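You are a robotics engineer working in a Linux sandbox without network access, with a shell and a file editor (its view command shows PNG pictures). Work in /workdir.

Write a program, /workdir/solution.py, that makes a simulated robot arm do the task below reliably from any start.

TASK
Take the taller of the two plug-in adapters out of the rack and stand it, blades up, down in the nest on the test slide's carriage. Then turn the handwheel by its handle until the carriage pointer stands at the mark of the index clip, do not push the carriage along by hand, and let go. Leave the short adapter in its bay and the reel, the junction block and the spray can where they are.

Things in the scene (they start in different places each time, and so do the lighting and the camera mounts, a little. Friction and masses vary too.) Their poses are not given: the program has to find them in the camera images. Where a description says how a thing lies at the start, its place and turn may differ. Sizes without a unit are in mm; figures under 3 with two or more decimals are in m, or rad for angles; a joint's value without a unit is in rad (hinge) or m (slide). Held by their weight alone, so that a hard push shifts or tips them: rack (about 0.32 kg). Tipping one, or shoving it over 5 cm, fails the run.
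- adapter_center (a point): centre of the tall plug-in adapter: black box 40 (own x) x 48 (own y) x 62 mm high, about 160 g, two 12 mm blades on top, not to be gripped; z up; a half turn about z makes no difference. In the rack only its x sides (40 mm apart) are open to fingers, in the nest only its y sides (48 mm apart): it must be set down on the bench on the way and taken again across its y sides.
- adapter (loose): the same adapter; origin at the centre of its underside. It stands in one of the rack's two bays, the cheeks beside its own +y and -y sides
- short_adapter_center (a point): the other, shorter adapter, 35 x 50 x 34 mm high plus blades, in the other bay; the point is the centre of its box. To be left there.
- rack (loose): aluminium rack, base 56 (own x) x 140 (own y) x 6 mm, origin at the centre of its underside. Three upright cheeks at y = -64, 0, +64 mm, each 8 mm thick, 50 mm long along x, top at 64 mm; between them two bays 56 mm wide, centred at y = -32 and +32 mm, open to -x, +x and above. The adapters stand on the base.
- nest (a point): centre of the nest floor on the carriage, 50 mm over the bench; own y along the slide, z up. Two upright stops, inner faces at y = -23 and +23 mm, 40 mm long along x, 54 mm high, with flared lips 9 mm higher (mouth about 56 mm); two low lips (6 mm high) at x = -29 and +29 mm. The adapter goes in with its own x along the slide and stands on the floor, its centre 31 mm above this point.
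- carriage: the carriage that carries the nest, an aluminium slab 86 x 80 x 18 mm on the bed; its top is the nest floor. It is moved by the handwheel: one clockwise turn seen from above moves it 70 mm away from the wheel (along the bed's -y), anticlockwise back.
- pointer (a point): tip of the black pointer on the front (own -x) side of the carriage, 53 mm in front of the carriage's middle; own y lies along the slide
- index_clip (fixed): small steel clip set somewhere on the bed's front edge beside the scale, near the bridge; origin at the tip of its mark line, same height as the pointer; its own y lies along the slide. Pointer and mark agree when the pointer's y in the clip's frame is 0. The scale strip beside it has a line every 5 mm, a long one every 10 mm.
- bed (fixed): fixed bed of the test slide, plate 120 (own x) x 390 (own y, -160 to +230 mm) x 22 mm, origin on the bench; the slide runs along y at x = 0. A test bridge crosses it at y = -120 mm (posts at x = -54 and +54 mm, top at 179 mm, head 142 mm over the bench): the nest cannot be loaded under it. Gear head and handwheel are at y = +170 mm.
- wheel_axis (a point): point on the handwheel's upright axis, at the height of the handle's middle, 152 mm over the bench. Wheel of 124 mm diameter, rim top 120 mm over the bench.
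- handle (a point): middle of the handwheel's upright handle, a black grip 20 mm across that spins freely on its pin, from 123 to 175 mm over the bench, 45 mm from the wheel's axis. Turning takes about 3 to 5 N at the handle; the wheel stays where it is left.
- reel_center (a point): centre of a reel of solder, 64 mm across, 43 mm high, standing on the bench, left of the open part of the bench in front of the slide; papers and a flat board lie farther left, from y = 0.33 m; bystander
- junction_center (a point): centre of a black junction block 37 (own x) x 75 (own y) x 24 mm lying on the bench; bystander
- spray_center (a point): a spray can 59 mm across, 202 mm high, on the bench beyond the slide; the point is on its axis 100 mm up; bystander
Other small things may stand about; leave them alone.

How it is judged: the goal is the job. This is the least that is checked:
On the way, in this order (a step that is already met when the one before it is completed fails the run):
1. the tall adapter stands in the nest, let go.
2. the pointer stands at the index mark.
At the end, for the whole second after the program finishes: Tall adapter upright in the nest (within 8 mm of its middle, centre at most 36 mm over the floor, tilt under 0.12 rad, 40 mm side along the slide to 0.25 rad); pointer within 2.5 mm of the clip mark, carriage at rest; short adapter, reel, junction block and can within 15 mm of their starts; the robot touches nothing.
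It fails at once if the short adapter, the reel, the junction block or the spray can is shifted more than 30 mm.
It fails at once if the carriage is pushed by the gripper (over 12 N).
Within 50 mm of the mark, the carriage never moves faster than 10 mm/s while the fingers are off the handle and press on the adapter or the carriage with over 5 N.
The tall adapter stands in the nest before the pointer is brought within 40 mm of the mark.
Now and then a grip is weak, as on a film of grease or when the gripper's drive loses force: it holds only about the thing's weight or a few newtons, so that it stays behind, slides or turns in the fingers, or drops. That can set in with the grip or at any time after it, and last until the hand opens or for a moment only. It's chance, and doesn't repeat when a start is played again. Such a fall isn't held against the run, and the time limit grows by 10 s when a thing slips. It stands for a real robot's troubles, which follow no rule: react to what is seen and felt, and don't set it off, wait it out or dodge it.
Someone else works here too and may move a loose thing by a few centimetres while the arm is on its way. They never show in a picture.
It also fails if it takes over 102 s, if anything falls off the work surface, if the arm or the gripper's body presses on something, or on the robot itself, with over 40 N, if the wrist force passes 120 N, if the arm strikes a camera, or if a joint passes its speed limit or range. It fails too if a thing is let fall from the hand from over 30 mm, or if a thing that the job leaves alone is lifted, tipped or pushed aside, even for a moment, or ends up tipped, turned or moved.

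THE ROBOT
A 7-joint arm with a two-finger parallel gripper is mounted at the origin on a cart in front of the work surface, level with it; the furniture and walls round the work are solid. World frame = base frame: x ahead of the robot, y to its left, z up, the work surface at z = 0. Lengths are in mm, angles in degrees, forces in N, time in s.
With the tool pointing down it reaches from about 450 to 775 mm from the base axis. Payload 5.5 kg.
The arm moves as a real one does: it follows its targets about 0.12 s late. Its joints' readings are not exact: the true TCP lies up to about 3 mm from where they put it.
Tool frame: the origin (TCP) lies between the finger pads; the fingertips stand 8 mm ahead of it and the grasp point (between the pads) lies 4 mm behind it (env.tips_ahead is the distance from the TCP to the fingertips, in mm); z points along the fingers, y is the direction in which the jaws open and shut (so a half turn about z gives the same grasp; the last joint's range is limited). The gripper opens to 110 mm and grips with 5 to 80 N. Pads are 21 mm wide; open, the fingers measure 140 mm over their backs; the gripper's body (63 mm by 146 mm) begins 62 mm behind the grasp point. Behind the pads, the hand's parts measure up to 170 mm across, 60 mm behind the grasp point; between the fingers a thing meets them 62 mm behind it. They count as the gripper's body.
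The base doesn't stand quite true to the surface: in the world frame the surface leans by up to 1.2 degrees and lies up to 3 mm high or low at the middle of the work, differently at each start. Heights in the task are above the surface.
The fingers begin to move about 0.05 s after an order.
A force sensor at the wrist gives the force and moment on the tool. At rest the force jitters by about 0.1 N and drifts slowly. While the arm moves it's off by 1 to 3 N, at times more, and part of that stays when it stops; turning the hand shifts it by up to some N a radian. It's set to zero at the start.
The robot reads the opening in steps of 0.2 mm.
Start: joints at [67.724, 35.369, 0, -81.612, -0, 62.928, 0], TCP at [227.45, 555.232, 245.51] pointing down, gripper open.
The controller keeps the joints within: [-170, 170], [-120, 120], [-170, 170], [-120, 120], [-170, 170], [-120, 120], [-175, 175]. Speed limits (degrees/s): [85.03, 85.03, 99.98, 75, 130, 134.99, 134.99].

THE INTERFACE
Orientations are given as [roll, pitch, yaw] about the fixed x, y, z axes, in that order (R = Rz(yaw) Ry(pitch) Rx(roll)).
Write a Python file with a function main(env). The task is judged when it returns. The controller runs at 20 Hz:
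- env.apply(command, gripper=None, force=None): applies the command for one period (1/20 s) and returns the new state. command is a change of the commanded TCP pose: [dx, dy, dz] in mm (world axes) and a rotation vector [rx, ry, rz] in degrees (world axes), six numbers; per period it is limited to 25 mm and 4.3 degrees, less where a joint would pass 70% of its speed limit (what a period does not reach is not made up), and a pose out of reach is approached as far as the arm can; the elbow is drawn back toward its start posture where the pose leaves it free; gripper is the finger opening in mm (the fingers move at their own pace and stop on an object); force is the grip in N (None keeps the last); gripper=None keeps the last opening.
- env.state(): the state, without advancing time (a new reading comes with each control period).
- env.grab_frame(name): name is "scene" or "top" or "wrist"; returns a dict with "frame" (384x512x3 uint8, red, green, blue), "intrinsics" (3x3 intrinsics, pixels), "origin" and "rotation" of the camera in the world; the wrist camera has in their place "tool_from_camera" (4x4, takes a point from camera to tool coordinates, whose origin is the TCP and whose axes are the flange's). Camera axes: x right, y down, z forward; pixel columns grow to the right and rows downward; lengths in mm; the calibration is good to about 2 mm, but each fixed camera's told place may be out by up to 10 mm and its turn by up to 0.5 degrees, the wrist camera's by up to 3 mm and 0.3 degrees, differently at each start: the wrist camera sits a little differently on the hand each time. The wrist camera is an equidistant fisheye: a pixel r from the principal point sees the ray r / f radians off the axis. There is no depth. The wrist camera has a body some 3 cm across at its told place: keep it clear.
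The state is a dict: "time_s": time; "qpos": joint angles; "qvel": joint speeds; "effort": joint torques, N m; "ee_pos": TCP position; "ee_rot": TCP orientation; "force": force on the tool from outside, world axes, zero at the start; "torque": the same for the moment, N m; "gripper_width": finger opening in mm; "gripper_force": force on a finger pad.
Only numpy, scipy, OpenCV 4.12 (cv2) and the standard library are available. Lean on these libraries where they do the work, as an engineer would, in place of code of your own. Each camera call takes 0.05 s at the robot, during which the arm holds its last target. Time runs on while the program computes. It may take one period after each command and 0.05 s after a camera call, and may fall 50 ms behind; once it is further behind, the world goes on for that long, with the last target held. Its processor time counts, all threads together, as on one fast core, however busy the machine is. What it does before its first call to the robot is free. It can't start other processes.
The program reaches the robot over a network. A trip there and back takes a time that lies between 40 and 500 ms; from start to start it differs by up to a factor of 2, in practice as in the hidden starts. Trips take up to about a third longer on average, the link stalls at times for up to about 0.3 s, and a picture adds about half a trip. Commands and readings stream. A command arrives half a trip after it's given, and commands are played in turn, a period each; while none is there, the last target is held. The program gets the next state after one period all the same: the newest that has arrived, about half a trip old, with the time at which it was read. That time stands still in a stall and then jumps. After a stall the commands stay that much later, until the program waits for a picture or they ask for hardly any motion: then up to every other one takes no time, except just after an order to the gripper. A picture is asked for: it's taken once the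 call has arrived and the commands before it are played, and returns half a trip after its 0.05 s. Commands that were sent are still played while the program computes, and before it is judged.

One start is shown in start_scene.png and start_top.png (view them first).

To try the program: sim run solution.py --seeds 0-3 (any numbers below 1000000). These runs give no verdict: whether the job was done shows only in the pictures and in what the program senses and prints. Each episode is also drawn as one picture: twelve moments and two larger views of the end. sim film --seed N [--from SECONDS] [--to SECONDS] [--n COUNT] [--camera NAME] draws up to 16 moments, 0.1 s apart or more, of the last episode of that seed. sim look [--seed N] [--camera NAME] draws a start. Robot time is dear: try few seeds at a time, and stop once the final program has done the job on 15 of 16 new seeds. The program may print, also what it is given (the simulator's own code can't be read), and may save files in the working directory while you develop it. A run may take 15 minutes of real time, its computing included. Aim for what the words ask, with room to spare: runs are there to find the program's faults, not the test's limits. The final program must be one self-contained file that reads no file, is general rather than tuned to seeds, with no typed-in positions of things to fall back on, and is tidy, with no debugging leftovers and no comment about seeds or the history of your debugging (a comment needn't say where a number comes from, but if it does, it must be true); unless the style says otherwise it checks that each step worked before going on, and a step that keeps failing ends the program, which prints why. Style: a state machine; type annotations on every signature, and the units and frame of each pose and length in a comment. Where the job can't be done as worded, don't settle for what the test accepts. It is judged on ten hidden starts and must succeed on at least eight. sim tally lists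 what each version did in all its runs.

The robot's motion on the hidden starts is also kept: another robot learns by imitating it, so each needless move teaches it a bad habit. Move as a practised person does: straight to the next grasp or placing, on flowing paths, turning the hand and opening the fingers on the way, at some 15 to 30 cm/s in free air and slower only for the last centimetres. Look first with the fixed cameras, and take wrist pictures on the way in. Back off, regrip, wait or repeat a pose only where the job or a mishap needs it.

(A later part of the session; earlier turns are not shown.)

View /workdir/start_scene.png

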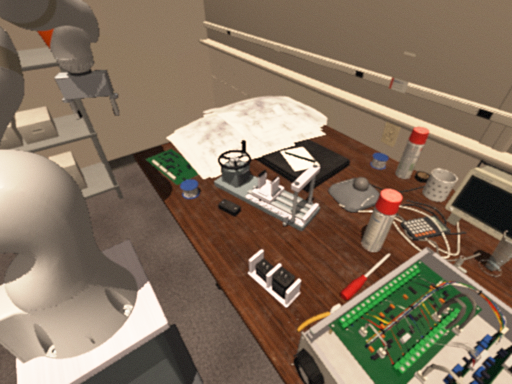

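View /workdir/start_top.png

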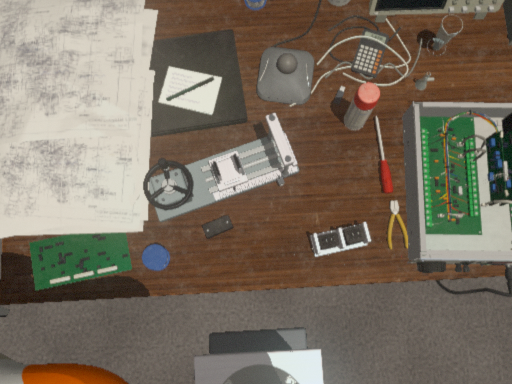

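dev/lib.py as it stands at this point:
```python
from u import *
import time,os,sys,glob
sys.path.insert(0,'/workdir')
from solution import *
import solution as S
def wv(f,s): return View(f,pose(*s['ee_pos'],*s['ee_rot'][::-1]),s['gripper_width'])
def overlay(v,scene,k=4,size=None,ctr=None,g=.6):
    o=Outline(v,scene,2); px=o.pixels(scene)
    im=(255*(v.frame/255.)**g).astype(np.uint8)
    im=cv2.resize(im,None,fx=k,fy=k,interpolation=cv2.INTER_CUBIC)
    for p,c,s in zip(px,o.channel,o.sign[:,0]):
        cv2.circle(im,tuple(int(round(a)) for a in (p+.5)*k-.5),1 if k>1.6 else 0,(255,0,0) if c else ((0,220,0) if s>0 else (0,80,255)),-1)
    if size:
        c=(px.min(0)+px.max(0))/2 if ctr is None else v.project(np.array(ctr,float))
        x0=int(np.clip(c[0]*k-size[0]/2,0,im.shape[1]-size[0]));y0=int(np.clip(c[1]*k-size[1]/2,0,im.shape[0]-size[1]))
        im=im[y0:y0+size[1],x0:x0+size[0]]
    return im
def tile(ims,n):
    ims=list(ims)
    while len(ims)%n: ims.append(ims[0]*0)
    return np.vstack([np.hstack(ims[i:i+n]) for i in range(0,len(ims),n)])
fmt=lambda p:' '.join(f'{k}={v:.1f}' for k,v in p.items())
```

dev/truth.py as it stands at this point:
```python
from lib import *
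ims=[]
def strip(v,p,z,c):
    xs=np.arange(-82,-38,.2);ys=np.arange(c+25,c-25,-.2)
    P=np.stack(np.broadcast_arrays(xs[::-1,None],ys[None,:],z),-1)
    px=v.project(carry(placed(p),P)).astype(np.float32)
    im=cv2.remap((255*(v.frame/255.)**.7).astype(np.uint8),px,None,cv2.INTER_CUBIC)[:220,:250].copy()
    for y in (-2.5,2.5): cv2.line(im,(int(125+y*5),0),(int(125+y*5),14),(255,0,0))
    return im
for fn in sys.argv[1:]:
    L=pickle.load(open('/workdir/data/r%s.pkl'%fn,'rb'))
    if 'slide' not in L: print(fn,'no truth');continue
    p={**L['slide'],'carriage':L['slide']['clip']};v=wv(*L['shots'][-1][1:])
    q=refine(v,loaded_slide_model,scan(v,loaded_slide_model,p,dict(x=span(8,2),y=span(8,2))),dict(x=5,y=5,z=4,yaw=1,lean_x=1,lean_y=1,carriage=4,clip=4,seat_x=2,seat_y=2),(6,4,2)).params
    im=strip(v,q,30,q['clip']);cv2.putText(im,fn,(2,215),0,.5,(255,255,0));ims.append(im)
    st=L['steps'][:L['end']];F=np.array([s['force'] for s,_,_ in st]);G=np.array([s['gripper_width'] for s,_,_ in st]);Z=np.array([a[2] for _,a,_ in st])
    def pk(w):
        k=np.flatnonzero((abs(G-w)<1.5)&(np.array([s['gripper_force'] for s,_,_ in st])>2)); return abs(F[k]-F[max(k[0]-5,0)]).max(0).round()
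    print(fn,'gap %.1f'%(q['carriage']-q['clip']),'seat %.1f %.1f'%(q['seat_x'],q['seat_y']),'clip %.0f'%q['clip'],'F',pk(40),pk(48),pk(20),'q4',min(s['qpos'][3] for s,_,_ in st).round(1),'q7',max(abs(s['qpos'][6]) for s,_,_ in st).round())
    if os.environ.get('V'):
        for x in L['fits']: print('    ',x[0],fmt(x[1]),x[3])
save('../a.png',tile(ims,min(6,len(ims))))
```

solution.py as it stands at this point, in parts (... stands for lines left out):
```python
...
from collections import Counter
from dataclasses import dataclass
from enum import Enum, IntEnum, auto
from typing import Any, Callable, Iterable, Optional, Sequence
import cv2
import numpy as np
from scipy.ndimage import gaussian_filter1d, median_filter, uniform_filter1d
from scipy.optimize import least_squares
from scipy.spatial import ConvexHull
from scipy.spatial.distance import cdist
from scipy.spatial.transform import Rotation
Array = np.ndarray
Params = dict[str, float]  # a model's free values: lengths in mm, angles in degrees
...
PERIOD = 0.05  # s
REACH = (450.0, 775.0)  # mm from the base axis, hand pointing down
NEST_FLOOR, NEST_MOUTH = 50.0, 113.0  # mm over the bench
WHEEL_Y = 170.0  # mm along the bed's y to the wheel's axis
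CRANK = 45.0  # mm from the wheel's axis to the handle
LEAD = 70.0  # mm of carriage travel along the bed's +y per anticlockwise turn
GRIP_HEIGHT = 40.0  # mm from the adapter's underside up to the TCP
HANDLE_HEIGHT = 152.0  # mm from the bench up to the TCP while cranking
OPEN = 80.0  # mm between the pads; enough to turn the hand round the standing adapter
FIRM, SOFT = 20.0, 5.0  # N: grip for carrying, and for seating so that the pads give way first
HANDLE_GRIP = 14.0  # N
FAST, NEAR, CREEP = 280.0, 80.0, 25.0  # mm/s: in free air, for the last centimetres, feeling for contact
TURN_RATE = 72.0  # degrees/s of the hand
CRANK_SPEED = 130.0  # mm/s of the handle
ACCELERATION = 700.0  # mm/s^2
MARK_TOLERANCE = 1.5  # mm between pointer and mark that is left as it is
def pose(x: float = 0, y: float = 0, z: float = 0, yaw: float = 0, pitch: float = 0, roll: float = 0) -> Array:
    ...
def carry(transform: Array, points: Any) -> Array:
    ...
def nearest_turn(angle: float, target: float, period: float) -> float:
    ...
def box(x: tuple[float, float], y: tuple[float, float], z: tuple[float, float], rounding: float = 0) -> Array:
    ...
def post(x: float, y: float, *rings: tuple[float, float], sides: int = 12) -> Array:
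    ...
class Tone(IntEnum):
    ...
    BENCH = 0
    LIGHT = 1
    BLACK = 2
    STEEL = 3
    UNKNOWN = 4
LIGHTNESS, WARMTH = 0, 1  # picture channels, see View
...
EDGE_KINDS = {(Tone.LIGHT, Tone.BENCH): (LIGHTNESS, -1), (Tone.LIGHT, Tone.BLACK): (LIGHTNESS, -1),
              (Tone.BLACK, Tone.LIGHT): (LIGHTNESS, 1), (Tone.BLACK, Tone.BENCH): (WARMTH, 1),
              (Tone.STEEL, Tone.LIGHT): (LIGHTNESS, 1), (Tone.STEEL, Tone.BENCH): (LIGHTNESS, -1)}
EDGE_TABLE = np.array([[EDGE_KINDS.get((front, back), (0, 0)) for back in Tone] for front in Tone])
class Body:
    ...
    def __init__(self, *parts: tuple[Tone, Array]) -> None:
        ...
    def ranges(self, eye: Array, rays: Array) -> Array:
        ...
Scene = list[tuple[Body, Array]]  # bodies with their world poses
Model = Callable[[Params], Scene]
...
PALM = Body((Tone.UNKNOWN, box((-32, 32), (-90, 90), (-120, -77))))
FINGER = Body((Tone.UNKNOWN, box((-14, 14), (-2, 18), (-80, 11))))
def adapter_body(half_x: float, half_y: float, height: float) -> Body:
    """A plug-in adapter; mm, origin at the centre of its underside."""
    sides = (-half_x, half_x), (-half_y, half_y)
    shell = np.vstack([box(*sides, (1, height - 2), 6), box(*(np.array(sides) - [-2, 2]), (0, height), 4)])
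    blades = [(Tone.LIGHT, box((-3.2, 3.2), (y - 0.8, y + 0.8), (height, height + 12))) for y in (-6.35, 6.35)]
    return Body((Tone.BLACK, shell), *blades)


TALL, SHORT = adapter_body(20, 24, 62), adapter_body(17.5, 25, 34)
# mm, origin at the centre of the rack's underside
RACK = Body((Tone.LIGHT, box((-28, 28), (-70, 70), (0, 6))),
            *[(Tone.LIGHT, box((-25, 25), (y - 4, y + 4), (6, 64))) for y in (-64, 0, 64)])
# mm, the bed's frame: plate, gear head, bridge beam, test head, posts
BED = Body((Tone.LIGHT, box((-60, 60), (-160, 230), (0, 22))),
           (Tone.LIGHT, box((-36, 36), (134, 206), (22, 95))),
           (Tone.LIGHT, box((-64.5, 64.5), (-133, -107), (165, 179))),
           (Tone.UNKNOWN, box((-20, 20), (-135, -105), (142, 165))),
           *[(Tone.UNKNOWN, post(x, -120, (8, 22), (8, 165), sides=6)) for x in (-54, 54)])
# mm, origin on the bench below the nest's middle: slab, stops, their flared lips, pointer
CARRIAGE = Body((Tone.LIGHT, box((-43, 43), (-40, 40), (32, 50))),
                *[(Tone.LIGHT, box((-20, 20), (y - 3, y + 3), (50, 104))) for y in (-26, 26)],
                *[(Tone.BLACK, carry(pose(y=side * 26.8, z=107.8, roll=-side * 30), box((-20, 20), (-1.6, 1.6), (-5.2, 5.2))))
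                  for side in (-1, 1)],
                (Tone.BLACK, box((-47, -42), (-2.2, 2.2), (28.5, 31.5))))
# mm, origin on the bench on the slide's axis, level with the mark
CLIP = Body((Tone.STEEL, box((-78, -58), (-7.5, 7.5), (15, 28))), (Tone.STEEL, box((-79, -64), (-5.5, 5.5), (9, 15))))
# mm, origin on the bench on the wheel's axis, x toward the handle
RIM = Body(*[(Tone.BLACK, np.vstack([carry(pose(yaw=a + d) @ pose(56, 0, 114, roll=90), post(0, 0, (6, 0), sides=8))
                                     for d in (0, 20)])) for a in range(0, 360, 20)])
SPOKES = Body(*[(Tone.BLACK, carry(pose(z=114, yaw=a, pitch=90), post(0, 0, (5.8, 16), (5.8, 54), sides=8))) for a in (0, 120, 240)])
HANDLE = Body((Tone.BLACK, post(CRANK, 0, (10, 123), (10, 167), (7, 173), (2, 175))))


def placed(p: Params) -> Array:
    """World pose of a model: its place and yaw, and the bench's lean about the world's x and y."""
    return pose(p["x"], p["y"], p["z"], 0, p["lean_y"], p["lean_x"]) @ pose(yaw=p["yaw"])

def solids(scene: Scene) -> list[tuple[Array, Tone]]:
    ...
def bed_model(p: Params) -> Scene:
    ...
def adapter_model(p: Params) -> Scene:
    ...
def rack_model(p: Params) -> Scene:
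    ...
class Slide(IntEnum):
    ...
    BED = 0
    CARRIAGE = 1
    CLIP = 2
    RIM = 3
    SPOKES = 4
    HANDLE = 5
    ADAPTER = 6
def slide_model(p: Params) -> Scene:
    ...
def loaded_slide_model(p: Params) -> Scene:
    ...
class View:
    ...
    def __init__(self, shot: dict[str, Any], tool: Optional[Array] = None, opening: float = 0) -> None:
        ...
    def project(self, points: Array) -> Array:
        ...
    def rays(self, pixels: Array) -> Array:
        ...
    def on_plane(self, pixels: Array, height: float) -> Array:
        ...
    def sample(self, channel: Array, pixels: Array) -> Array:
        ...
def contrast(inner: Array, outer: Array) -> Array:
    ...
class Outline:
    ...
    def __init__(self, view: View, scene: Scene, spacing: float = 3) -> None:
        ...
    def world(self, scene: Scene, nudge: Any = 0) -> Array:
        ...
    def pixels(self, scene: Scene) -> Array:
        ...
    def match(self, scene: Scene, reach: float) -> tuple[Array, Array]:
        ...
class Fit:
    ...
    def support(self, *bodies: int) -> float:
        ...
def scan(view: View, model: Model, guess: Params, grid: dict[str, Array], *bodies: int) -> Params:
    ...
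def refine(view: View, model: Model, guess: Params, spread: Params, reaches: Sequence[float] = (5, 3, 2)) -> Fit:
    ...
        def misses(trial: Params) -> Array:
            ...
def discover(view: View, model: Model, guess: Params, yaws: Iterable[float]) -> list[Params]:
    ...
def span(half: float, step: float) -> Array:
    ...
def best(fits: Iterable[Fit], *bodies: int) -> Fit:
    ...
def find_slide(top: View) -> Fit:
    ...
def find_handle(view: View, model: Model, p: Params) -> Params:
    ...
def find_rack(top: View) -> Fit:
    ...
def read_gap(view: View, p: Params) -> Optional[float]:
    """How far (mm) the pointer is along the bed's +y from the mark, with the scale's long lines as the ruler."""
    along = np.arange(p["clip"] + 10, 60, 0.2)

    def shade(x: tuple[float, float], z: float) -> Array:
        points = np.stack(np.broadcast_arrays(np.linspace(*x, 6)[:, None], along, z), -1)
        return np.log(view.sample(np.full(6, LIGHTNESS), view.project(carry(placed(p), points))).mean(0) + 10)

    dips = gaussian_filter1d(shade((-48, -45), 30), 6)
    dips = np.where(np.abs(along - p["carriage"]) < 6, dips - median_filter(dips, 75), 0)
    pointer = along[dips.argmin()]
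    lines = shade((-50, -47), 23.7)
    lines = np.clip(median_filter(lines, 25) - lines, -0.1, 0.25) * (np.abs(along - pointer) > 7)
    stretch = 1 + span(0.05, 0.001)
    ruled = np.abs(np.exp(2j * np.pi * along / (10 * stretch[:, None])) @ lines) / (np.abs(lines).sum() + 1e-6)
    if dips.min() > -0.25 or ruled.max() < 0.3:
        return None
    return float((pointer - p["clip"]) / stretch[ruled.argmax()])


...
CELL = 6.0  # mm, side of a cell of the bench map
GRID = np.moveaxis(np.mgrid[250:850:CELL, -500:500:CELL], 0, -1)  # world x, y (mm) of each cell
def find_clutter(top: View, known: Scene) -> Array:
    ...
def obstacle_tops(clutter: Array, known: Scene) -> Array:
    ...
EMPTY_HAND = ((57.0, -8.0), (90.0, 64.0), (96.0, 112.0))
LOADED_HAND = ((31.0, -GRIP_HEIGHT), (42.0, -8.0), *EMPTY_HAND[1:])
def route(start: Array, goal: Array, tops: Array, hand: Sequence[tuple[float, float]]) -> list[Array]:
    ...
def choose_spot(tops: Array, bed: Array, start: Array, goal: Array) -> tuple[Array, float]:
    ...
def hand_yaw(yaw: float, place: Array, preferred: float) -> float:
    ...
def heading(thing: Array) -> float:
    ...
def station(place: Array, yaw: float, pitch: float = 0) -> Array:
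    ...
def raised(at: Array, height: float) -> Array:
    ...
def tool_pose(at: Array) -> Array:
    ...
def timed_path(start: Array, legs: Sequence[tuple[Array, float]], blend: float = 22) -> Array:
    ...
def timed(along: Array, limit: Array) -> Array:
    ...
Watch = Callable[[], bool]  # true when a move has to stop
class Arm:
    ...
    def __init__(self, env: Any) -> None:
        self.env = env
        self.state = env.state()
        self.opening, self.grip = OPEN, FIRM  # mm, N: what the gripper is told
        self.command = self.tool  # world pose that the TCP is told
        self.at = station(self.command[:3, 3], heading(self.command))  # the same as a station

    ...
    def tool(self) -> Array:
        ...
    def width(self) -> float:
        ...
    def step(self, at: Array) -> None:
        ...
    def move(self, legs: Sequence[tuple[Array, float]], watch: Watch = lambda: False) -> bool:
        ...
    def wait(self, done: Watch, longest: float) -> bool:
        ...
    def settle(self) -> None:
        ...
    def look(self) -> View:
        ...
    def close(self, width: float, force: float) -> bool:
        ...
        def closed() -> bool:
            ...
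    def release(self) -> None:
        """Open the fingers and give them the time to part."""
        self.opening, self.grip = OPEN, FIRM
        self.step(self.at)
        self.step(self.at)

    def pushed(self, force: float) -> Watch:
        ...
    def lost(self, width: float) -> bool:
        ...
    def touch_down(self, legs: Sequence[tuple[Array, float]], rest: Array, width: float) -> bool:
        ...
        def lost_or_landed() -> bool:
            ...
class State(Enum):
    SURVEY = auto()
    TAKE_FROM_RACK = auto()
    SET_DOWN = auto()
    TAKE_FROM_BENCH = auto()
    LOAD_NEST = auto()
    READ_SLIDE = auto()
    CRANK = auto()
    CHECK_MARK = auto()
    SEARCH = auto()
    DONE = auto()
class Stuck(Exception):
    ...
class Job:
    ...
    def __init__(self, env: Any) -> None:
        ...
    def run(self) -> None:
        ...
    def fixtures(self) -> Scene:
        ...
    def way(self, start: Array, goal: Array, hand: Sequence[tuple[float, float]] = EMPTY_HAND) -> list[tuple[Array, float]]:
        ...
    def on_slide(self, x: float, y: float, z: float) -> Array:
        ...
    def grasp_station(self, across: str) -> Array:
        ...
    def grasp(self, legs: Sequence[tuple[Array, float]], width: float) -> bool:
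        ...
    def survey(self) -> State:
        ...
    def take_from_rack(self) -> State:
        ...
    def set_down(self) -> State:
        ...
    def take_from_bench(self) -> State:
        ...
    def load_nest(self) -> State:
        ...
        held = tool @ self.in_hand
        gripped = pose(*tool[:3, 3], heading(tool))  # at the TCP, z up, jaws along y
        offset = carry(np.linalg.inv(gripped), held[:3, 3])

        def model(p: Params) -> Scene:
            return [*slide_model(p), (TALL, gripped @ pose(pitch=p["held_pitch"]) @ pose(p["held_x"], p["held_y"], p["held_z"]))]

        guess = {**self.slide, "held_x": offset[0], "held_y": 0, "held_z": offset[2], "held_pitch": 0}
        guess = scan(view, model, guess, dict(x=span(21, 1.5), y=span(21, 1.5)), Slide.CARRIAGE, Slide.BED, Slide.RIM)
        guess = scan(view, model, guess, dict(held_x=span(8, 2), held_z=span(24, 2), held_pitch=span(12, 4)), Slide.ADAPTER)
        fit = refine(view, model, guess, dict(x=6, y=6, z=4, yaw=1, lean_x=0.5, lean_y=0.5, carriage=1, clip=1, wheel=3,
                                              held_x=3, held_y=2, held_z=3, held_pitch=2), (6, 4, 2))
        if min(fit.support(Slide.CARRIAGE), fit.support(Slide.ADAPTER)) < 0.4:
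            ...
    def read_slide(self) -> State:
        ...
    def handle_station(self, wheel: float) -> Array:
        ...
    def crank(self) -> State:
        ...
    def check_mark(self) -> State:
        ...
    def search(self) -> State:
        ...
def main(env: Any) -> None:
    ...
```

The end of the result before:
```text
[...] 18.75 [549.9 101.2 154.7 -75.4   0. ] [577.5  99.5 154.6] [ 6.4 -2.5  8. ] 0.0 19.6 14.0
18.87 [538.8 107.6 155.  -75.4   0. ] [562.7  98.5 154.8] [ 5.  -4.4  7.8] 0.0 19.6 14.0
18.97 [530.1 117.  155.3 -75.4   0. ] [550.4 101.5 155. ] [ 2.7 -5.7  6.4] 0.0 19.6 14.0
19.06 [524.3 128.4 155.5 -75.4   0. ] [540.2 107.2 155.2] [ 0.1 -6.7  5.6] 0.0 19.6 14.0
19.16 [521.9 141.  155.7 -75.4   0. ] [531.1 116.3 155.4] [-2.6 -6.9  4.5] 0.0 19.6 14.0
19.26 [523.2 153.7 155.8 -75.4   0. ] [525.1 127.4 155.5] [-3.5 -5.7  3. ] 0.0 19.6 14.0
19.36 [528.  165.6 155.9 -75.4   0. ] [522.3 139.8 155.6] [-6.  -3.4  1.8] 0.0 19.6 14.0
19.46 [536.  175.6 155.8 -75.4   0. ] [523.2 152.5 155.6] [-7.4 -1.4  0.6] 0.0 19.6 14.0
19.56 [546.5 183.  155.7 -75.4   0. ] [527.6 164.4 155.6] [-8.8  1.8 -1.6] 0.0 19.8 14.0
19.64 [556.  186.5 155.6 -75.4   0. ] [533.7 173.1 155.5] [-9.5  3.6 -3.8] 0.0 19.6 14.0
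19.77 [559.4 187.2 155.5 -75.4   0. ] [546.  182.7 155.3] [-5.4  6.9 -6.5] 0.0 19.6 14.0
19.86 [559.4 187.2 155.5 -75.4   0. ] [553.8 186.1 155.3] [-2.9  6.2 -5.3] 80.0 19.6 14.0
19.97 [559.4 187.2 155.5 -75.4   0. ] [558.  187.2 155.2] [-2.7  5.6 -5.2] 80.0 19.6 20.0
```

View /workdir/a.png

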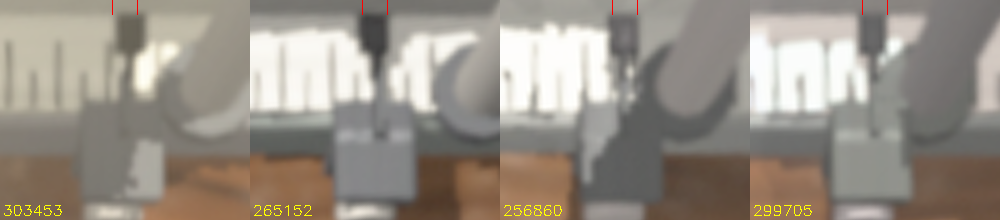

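```bash
cd /workdir/dev; cat > t9.py <<'E'
from lib import *
d=pickle.load(open('../data/c1.pkl','rb'));raw=d['w'][0:13];W=[wv(*a) for a in raw]
for fn in glob.glob('../data/r*.pkl'): print(pickle.load(open(fn,'rb'))['shots'][1][1]['intrinsics'].ravel()[[0,2,4,5]])
g=dict(x=601,y=78,z=3.5,yaw=-5.7,lean_x=0.5,lean_y=0.2,carriage=1.2,clip=-95,wheel=-93)
sp=dict(x=10,y=10,z=4,yaw=5,lean_x=.7,lean_y=.7,carriage=1,clip=1,wheel=2)
P=[refine(v,slide_model,scan(v,slide_model,g,dict(x=np.arange(-8,9,2),y=np.arange(-8,9,2))),sp).params for v in W]
obs=[]
for v,p in zip(W,P):
    sc=slide_model(p);o=Outline(v,sc,2);e,st=o.match(sc,2);obs.append((o,e,st>.2,v.camera.copy()))
N=['f','k','cx','cy','bias','tx','ty','tz','rz','ry','rx','wx','wz','wy','ws','bz','lipz','sx']+list(g)
def res(x,free):
    a={**dict.fromkeys(N,0),**g,**dict(zip(free,x))};r=[]
    for (o,e,k,cam) in obs:
        o.view.camera=cam@pose(a['tx'],a['ty'],a['tz'],a['rz'],a['ry'],a['rx']);o.view.eye=o.view.camera[:3,3]
        sc=slide_model(a)
        sc=[(b,T@pose(z=a['wz'])@np.diag([1+a['ws']/56]*2+[1,1]) if i>=3 else T@pose(z=a['lipz']) if i==1 else T@np.diag([1+a['sx']/60,1,1,1]) if i==0 else T) for i,(b,T) in enumerate(sc)]
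        u=(o.pixels(sc)-o.view.centre); rad=np.linalg.norm(u,axis=1,keepdims=True)/297
        u=o.view.centre+u*(1+a['f']/100+a['k']/100*rad**2)+[a['cx'],a['cy']]
        r.append((((u-e)*o.normal).sum(1)-a['bias']*o.sign[:,0])[k])
    return np.concatenate(r)
base=list(g)+['tx','ty','tz','rz','ry','rx']
for ex in ([],['bias'],['bias','f'],['bias','f','k'],['bias','f','k','cx','cy'],['bias','sx','wz','ws','lipz'],['bias','f','k','sx','wz','ws','lipz']):
    fr=base+ex;s=least_squares(res,[g.get(k,0.) for k in fr],args=(fr,),loss='cauchy',f_scale=.4,max_nfev=30)
    print(round(s.cost),np.median(abs(s.fun)).round(3),' '.join(f'{k}={v:.2f}' for k,v in zip(fr,s.x)))
E
OMP_NUM_THREADS=1 python3 t9.py
```

```text
[297.32 257.13 297.32 192.05]
[297.32 257.13 297.32 192.05]
[297.32 257.13 297.32 192.05]
[297.32 257.13 297.32 192.05]
[297.32 257.13 297.32 192.05]
673 0.358 x=601.12 y=81.96 z=-10.42 yaw=-5.30 lean_x=1.21 lean_y=-0.31 carriage=1.18 clip=-96.15 wheel=-93.47 tx=-3.12 ty=-6.54 tz=12.77 rz=-0.26 ry=0.33 rx=0.13
671 0.356 x=601.10 y=81.91 z=-32.17 yaw=-5.30 lean_x=1.19 lean_y=-0.30 carriage=1.21 clip=-96.07 wheel=-93.49 tx=-3.13 ty=-13.26 tz=33.51 rz=-0.26 ry=0.33 rx=0.13 bias=-0.04
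670 0.359 x=601.08 y=81.94 z=-18.80 yaw=-5.29 lean_x=1.20 lean_y=-0.28 carriage=1.18 clip=-96.06 wheel=-93.50 tx=-3.12 ty=-9.12 tz=20.32 rz=-0.26 ry=0.33 rx=0.13 bias=-0.05 f=0.18
669 0.357 x=601.08 y=81.98 z=-16.88 yaw=-5.29 lean_x=1.22 lean_y=-0.28 carriage=1.16 clip=-96.10 wheel=-93.48 tx=-3.10 ty=-8.51 tz=18.52 rz=-0.26 ry=0.33 rx=0.13 bias=-0.05 f=0.23 k=-0.17
665 0.357 x=601.09 y=82.03 z=-36.67 yaw=-5.29 lean_x=1.23 lean_y=-0.28 carriage=1.17 clip=-96.12 wheel=-93.49 tx=-3.16 ty=-14.80 tz=37.48 rz=-0.27 ry=0.21 rx=0.34 bias=-0.05 f=0.19 k=-0.21 cx=-0.67 cy=-1.24
583 0.292 x=601.01 y=81.03 z=57.22 yaw=-5.31 lean_x=0.72 lean_y=-0.24 carriage=1.20 clip=-95.19 wheel=-93.47 tx=-3.02 ty=14.52 tz=-52.09 rz=-0.26 ry=0.32 rx=0.13 bias=0.11 sx=-0.15 wz=1.96 ws=0.34 lipz=0.64
573 0.28 x=600.98 y=81.05 z=97.92 yaw=-5.30 lean_x=0.73 lean_y=-0.21 carriage=1.17 clip=-95.25 wheel=-93.51 tx=-2.97 ty=27.26 tz=-91.98 rz=-0.25 ry=0.31 rx=0.16 bias=0.10 f=0.34 k=0.20 sx=-0.16 wz=2.13 ws=0.36 lipz=0.84
```

```bash
cd /workdir/dev; python3 - <<'E'
s=open('t9.py').read()
s=s.replace("'wy','ws'","'wy','hz','sz','ws'").replace("pose(z=a['wz'])","pose(z=a[['wz','sz','hz'][i-3]])").replace("else T@np.diag([1+a['sx']/60,1,1,1]) if i==0 else T)","else T@np.diag([1+a['sx']/60,1,1,1]) if i==0 else T@pose(z=a['bz']))")
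s=s.replace("sc=slide_model(a)\n","sc=slide_model(a);sc=[(b,pose(y=a['wy']*(i>=3))@T) for i,(b,T) in enumerate(sc)]\n")
i=s.index('for ex in');j=s.index('\n',i)
s=s[:i]+"base.remove('z')\nfor ex in (['bias','wz','sz','hz','ws','lipz','bz'],['bias','wz','sz','hz','ws','lipz','bz','wy','sx','f']):"+s[j:]
open('t9.py','w').write(s)
E
OMP_NUM_THREADS=1 python3 t9.py | tail -2
```

```text
567 0.289 x=601.09 y=81.22 yaw=-5.30 lean_x=0.81 lean_y=-0.28 carriage=1.17 clip=-94.07 wheel=-93.46 tx=-3.00 ty=-1.79 tz=-1.52 rz=-0.26 ry=0.30 rx=0.16 bias=0.09 wz=2.32 sz=1.55 hz=4.43 ws=0.32 lipz=1.17 bz=3.15
555 0.273 x=601.00 y=81.46 yaw=-5.30 lean_x=0.82 lean_y=-0.23 carriage=0.90 clip=-94.27 wheel=-93.50 tx=-2.98 ty=-1.89 tz=-1.84 rz=-0.25 ry=0.31 rx=0.16 bias=0.09 wz=1.80 sz=1.02 hz=3.94 ws=0.29 lipz=0.67 bz=2.62 wy=-0.32 sx=-0.20 f=0.38
```

```bash
cd /workdir; python3 - <<'E'
s=open('solution.py').read()
def rep(a,b):
    global s
    assert s.count(a)==1,a
    s=s.replace(a,b)
rep("(-160, 230), (0, 22)","(-160, 230), (0, 20.5)")
rep("pose(56, 0, 114, roll=90)","pose(56.3, 0, 114.7, roll=90)")
rep("(10, 123), (10, 167), (7, 173), (2, 175)","(10, 125), (10, 170), (7, 176), (2, 178)")
rep("(-7.5, 7.5), (15, 28)","(-7.5, 7.5), (16.5, 29.6)");rep("(-5.5, 5.5), (9, 15)","(-5.5, 5.5), (10.5, 16.5)")
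rep("(28.5, 31.5)","(30, 33)");rep("(-48, -45), 30)","(-48, -45), 31.6)");rep("23.7)","25.3)")
rep("self.opening, self.grip = OPEN, FIRM\n        self.step","self.opening = OPEN\n        self.step")
open('solution.py','w').write(s)
E
cd dev; cat > t10.py <<'E'
from lib import *
ims=[]
for fn in '303453 265152 256860 299705'.split():
    L=pickle.load(open('/workdir/data/r%s.pkl'%fn,'rb'))
    v=wv(*L['shots'][3][1:]);s=L['shots'][3][2];tool=pose(*s['ee_pos'],*s['ee_rot'][::-1]);gr=pose(*tool[:3,3],heading(tool))
    m=lambda p:[*slide_model(p), (TALL, gr @ pose(pitch=p["held_pitch"]) @ pose(p["held_x"], p["held_y"], p["held_z"]))]
    p=[x for x in L['fits'] if x[0]==3][-1][1];p={**p,'lean_x':0,'lean_y':0}
    p=refine(v,m,p,dict(x=6, y=6, z=4, yaw=1, lean_x=0.5, lean_y=0.5, carriage=1, clip=1, wheel=3,held_x=3, held_y=2, held_z=3, held_pitch=2), (6, 4, 2)).params;print(fmt(p));ims.append(overlay(v,m(p),3,(500,800),carry(placed(p),[-20,p['carriage'],80])))
    v=wv(*L['shots'][4][1:]);p=refine(v,loaded_slide_model,{**p,'seat_x':0,'seat_y':0,'seat_z':0},dict(x=3, y=3, z=3, yaw=1, lean_x=0.4, lean_y=0.4, carriage=3, clip=3, wheel=5,seat_x=3, seat_y=2, seat_z=2), (5, 3, 2)).params;print(fmt(p),read_gap(v,p));ims.append(overlay(v,loaded_slide_model(p),3,(500,800),carry(placed(p),[-20,p['carriage']+30,80])))
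    v=wv(*L['shots'][5][1:]);w=p['wheel']-read_gap(wv(*L['shots'][4][1:]),p)/70*360
    f=refine(v,loaded_slide_model,{**p,'wheel':w,'carriage':p['clip']},dict(x=3,y=3,z=3,wheel=5),(6,3,2));print('wheel',f.params['wheel']-w,f.support(4))
    t=find_slide(View(L['shots'][0][1])).params;v=View(L['shots'][6][1]);t={**t,'carriage':t['clip'],'seat_x':0,'seat_y':0,'seat_z':0}
    f=refine(v,loaded_slide_model,t,dict(carriage=5,seat_x=3,seat_y=2),(3,2));print('top',fmt(f.params),f.support(1),f.support(6))
save('../a.png',tile(ims,4))
E
python3 t10.py
```

View /workdir/a.png

```text
x=609.0 y=-20.6 z=-0.5 yaw=14.7 lean_x=0.5 lean_y=1.1 carriage=-11.3 clip=-102.4 wheel=201.5 held_x=1.9 held_y=-0.8 held_z=-39.1 held_pitch=-1.2
x=606.4 y=-20.7 z=0.6 yaw=14.5 lean_x=0.2 lean_y=0.8 carriage=-11.4 clip=-104.2 wheel=201.9 held_x=1.9 held_y=-0.8 held_z=-39.1 held_pitch=-1.2 seat_x=2.9 seat_y=-2.4 seat_z=1.2 92.047713717695
wheel -2.402519953060107 0.8461538461538461
top x=600.5 y=-7.5 z=-6.7 yaw=14.6 lean_x=0.0 lean_y=0.0 carriage=-104.0 clip=-102.4 wheel=202.0 seat_x=2.8 seat_y=-0.9 seat_z=0.0 0.6086956521739131 0.8888888888888888
x=581.3 y=66.2 z=1.5 yaw=-4.1 lean_x=0.7 lean_y=-0.5 carriage=10.2 clip=-99.6 wheel=312.6 held_x=0.8 held_y=1.3 held_z=-38.3 held_pitch=-0.2
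x=578.6 y=68.2 z=1.9 yaw=-4.1 lean_x=0.9 lean_y=-0.6 carriage=10.2 clip=-99.3 wheel=312.7 held_x=0.8 held_y=1.3 held_z=-38.3 held_pitch=-0.2 seat_x=3.4 seat_y=-3.1 seat_z=-0.2 107.55467196819224
wheel -0.8820944925813308 0.8028169014084507
top x=585.5 y=72.2 z=-0.1 yaw=-3.8 lean_x=0.0 lean_y=0.0 carriage=-97.9 clip=-99.0 wheel=312.5 seat_x=2.4 seat_y=-2.4 seat_z=0.0 0.8823529411764706 0.8928571428571429
x=649.8 y=56.8 z=1.4 yaw=7.3 lean_x=0.7 lean_y=-1.3 carriage=-5.4 clip=-107.0 wheel=232.1 held_x=-2.5 held_y=0.6 held_z=-36.4 held_pitch=-0.4
x=646.7 y=57.5 z=2.1 yaw=7.3 lean_x=0.5 lean_y=-1.3 carriage=-5.5 clip=-109.1 wheel=233.6 held_x=-2.5 held_y=0.6 held_z=-36.4 held_pitch=-0.4 seat_x=3.6 seat_y=-2.8 seat_z=0.5 101.78217821782309
wheel -1.0054044677879688 0.8
top x=645.4 y=48.9 z=0.3 yaw=8.3 lean_x=0.0 lean_y=0.0 carriage=-106.3 clip=-106.7 wheel=232.0 seat_x=0.8 seat_y=-3.3 seat_z=0.0 0.5 0.8888888888888888
x=590.2 y=40.9 z=-0.6 yaw=-4.0 lean_x=0.1 lean_y=0.5 carriage=-10.1 clip=-109.2 wheel=210.8 held_x=-0.8 held_y=1.2 held_z=-41.1 held_pitch=-0.8
x=588.4 y=42.3 z=1.1 yaw=-4.1 lean_x=0.1 lean_y=0.4 carriage=-10.1 clip=-110.9 wheel=210.0 held_x=-0.8 held_y=1.2 held_z=-41.1 held_pitch=-0.8 seat_x=2.5 seat_y=-1.5 seat_z=0.6 98.70903674280164
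wheel -1.001916181300885 0.7611940298507462
top x=580.0 y=43.0 z=-11.5 yaw=-4.3 lean_x=0.0 lean_y=0.0 carriage=-110.6 clip=-109.2 wheel=210.7 seat_x=2.4 seat_y=0.3 seat_z=0.0 0.5925925925925926 0.9
```

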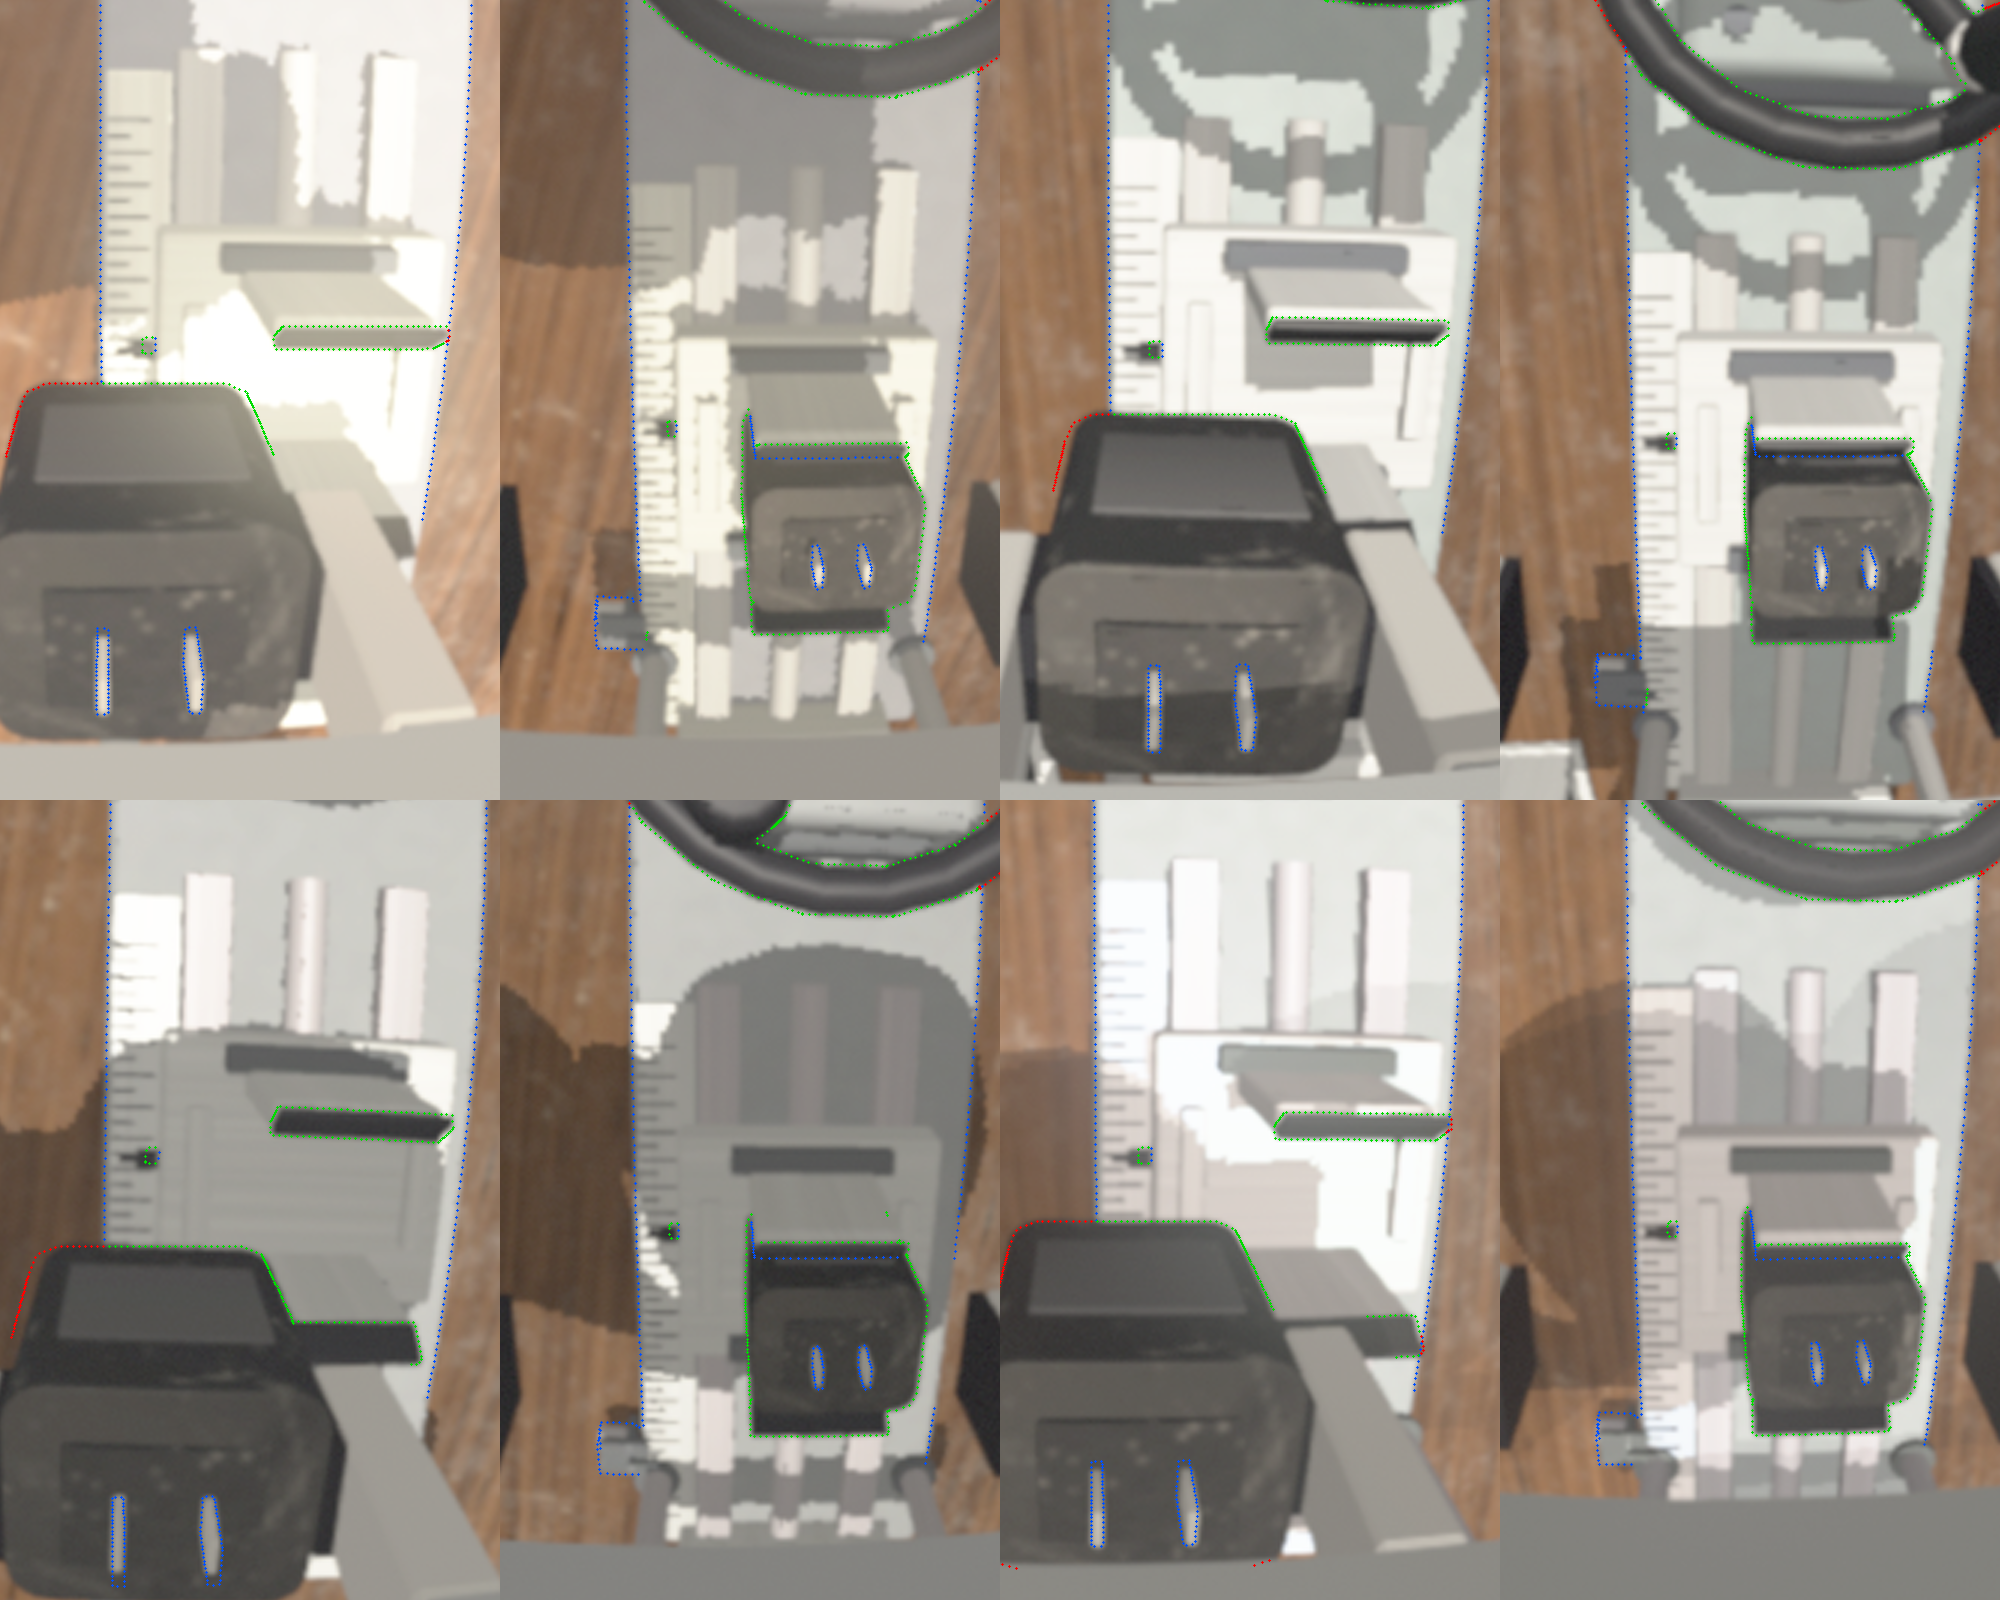

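```bash
cd /workdir/dev; python3 - <<'E'
from lib import *
for fn in '303453 265152 256860 299705'.split():
    L=pickle.load(open('/workdir/data/r%s.pkl'%fn,'rb'))
    T=np.array([s['time_s'] for s,_,_ in L['steps']])
    for n,f,s in L['shots'][1:6]:
        i=np.flatnonzero(T<s['time_s'])[-1];a=L['steps'][i][1][:3]
        print(fn,round(s['time_s']-T[i],2),'before',L['steps'][i][0]['ee_pos']-a,'at',s['ee_pos']-a,abs(s['qvel']).max().round(1),list(f))
E
```

```text
303453 0.23 before [-1.18 13.58  2.35] at [-0.09  0.36  0.05] 1.2 ['frame', 'intrinsics', 'tool_from_camera']
303453 0.23 before [0.27 0.02 1.61] at [-0.01 -0.01  0.02] 3.1 ['frame', 'intrinsics', 'tool_from_camera']
303453 0.21 before [-10.46  -2.86  -7.14] at [-0.5  -0.09 -0.41] 2.3 ['frame', 'intrinsics', 'tool_from_camera']
303453 0.23 before [ 6.32 -5.88 -9.87] at [ 0.31 -0.16 -0.28] 0.9 ['frame', 'intrinsics', 'tool_from_camera']
303453 0.23 before [  0.14   0.04 -13.94] at [ 0.11  0.03 -0.51] 1.3 ['frame', 'intrinsics', 'tool_from_camera']
265152 0.28 before [-1.56 15.4   3.04] at [-0.05  0.18  0.03] 0.6 ['frame', 'intrinsics', 'tool_from_camera']
265152 0.37 before [0.31 0.   1.16] at [-0.01 -0.02 -0.01] 5.9 ['frame', 'intrinsics', 'tool_from_camera']
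265152 0.38 before [-17.44   6.59 -17.75] at [-0.13  0.03 -0.16] 0.5 ['frame', 'intrinsics', 'tool_from_camera']
265152 0.28 before [  7.39  -7.79 -16.79] at [ 0.23 -0.09 -0.28] 0.7 ['frame', 'intrinsics', 'tool_from_camera']
265152 0.35 before [  0.01   0.   -25.62] at [ 0.07  0.01 -0.22] 0.6 ['frame', 'intrinsics', 'tool_from_camera']
256860 0.25 before [-2.19 13.33  2.46] at [-0.08  0.25  0.04] 0.9 ['frame', 'intrinsics', 'tool_from_camera']
256860 0.25 before [0.18 0.01 0.86] at [-0.   -0.03  0.01] 3.0 ['frame', 'intrinsics', 'tool_from_camera']
256860 0.28 before [-12.23   3.    -8.3 ] at [-0.27  0.05 -0.23] 1.0 ['frame', 'intrinsics', 'tool_from_camera']
256860 0.24 before [ 5.97 -6.58 -9.7 ] at [ 0.22 -0.11 -0.19] 0.6 ['frame', 'intrinsics', 'tool_from_camera']
256860 0.34 before [ -0.04  -0.02 -29.52] at [ 0.09  0.03 -0.42] 1.1 ['frame', 'intrinsics', 'tool_from_camera']
299705 0.58 before [-1.32 50.61 26.57] at [-0.05  0.22  0.12] 1.3 ['frame', 'intrinsics', 'tool_from_camera']
299705 0.28 before [ 0.2  -0.02  0.78] at [-0.01 -0.   -0.  ] 1.9 ['frame', 'intrinsics', 'tool_from_camera']
299705 0.32 before [-13.35   3.58 -12.43] at [-0.16  0.03 -0.17] 0.7 ['frame', 'intrinsics', 'tool_from_camera']
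299705 0.28 before [  4.79 -10.23 -12.28] at [ 0.13 -0.11 -0.15] 0.6 ['frame', 'intrinsics', 'tool_from_camera']
299705 0.26 before [  0.12   0.04 -14.95] at [ 0.08  0.03 -0.3 ] 0.8 ['frame', 'intrinsics', 'tool_from_camera']
```

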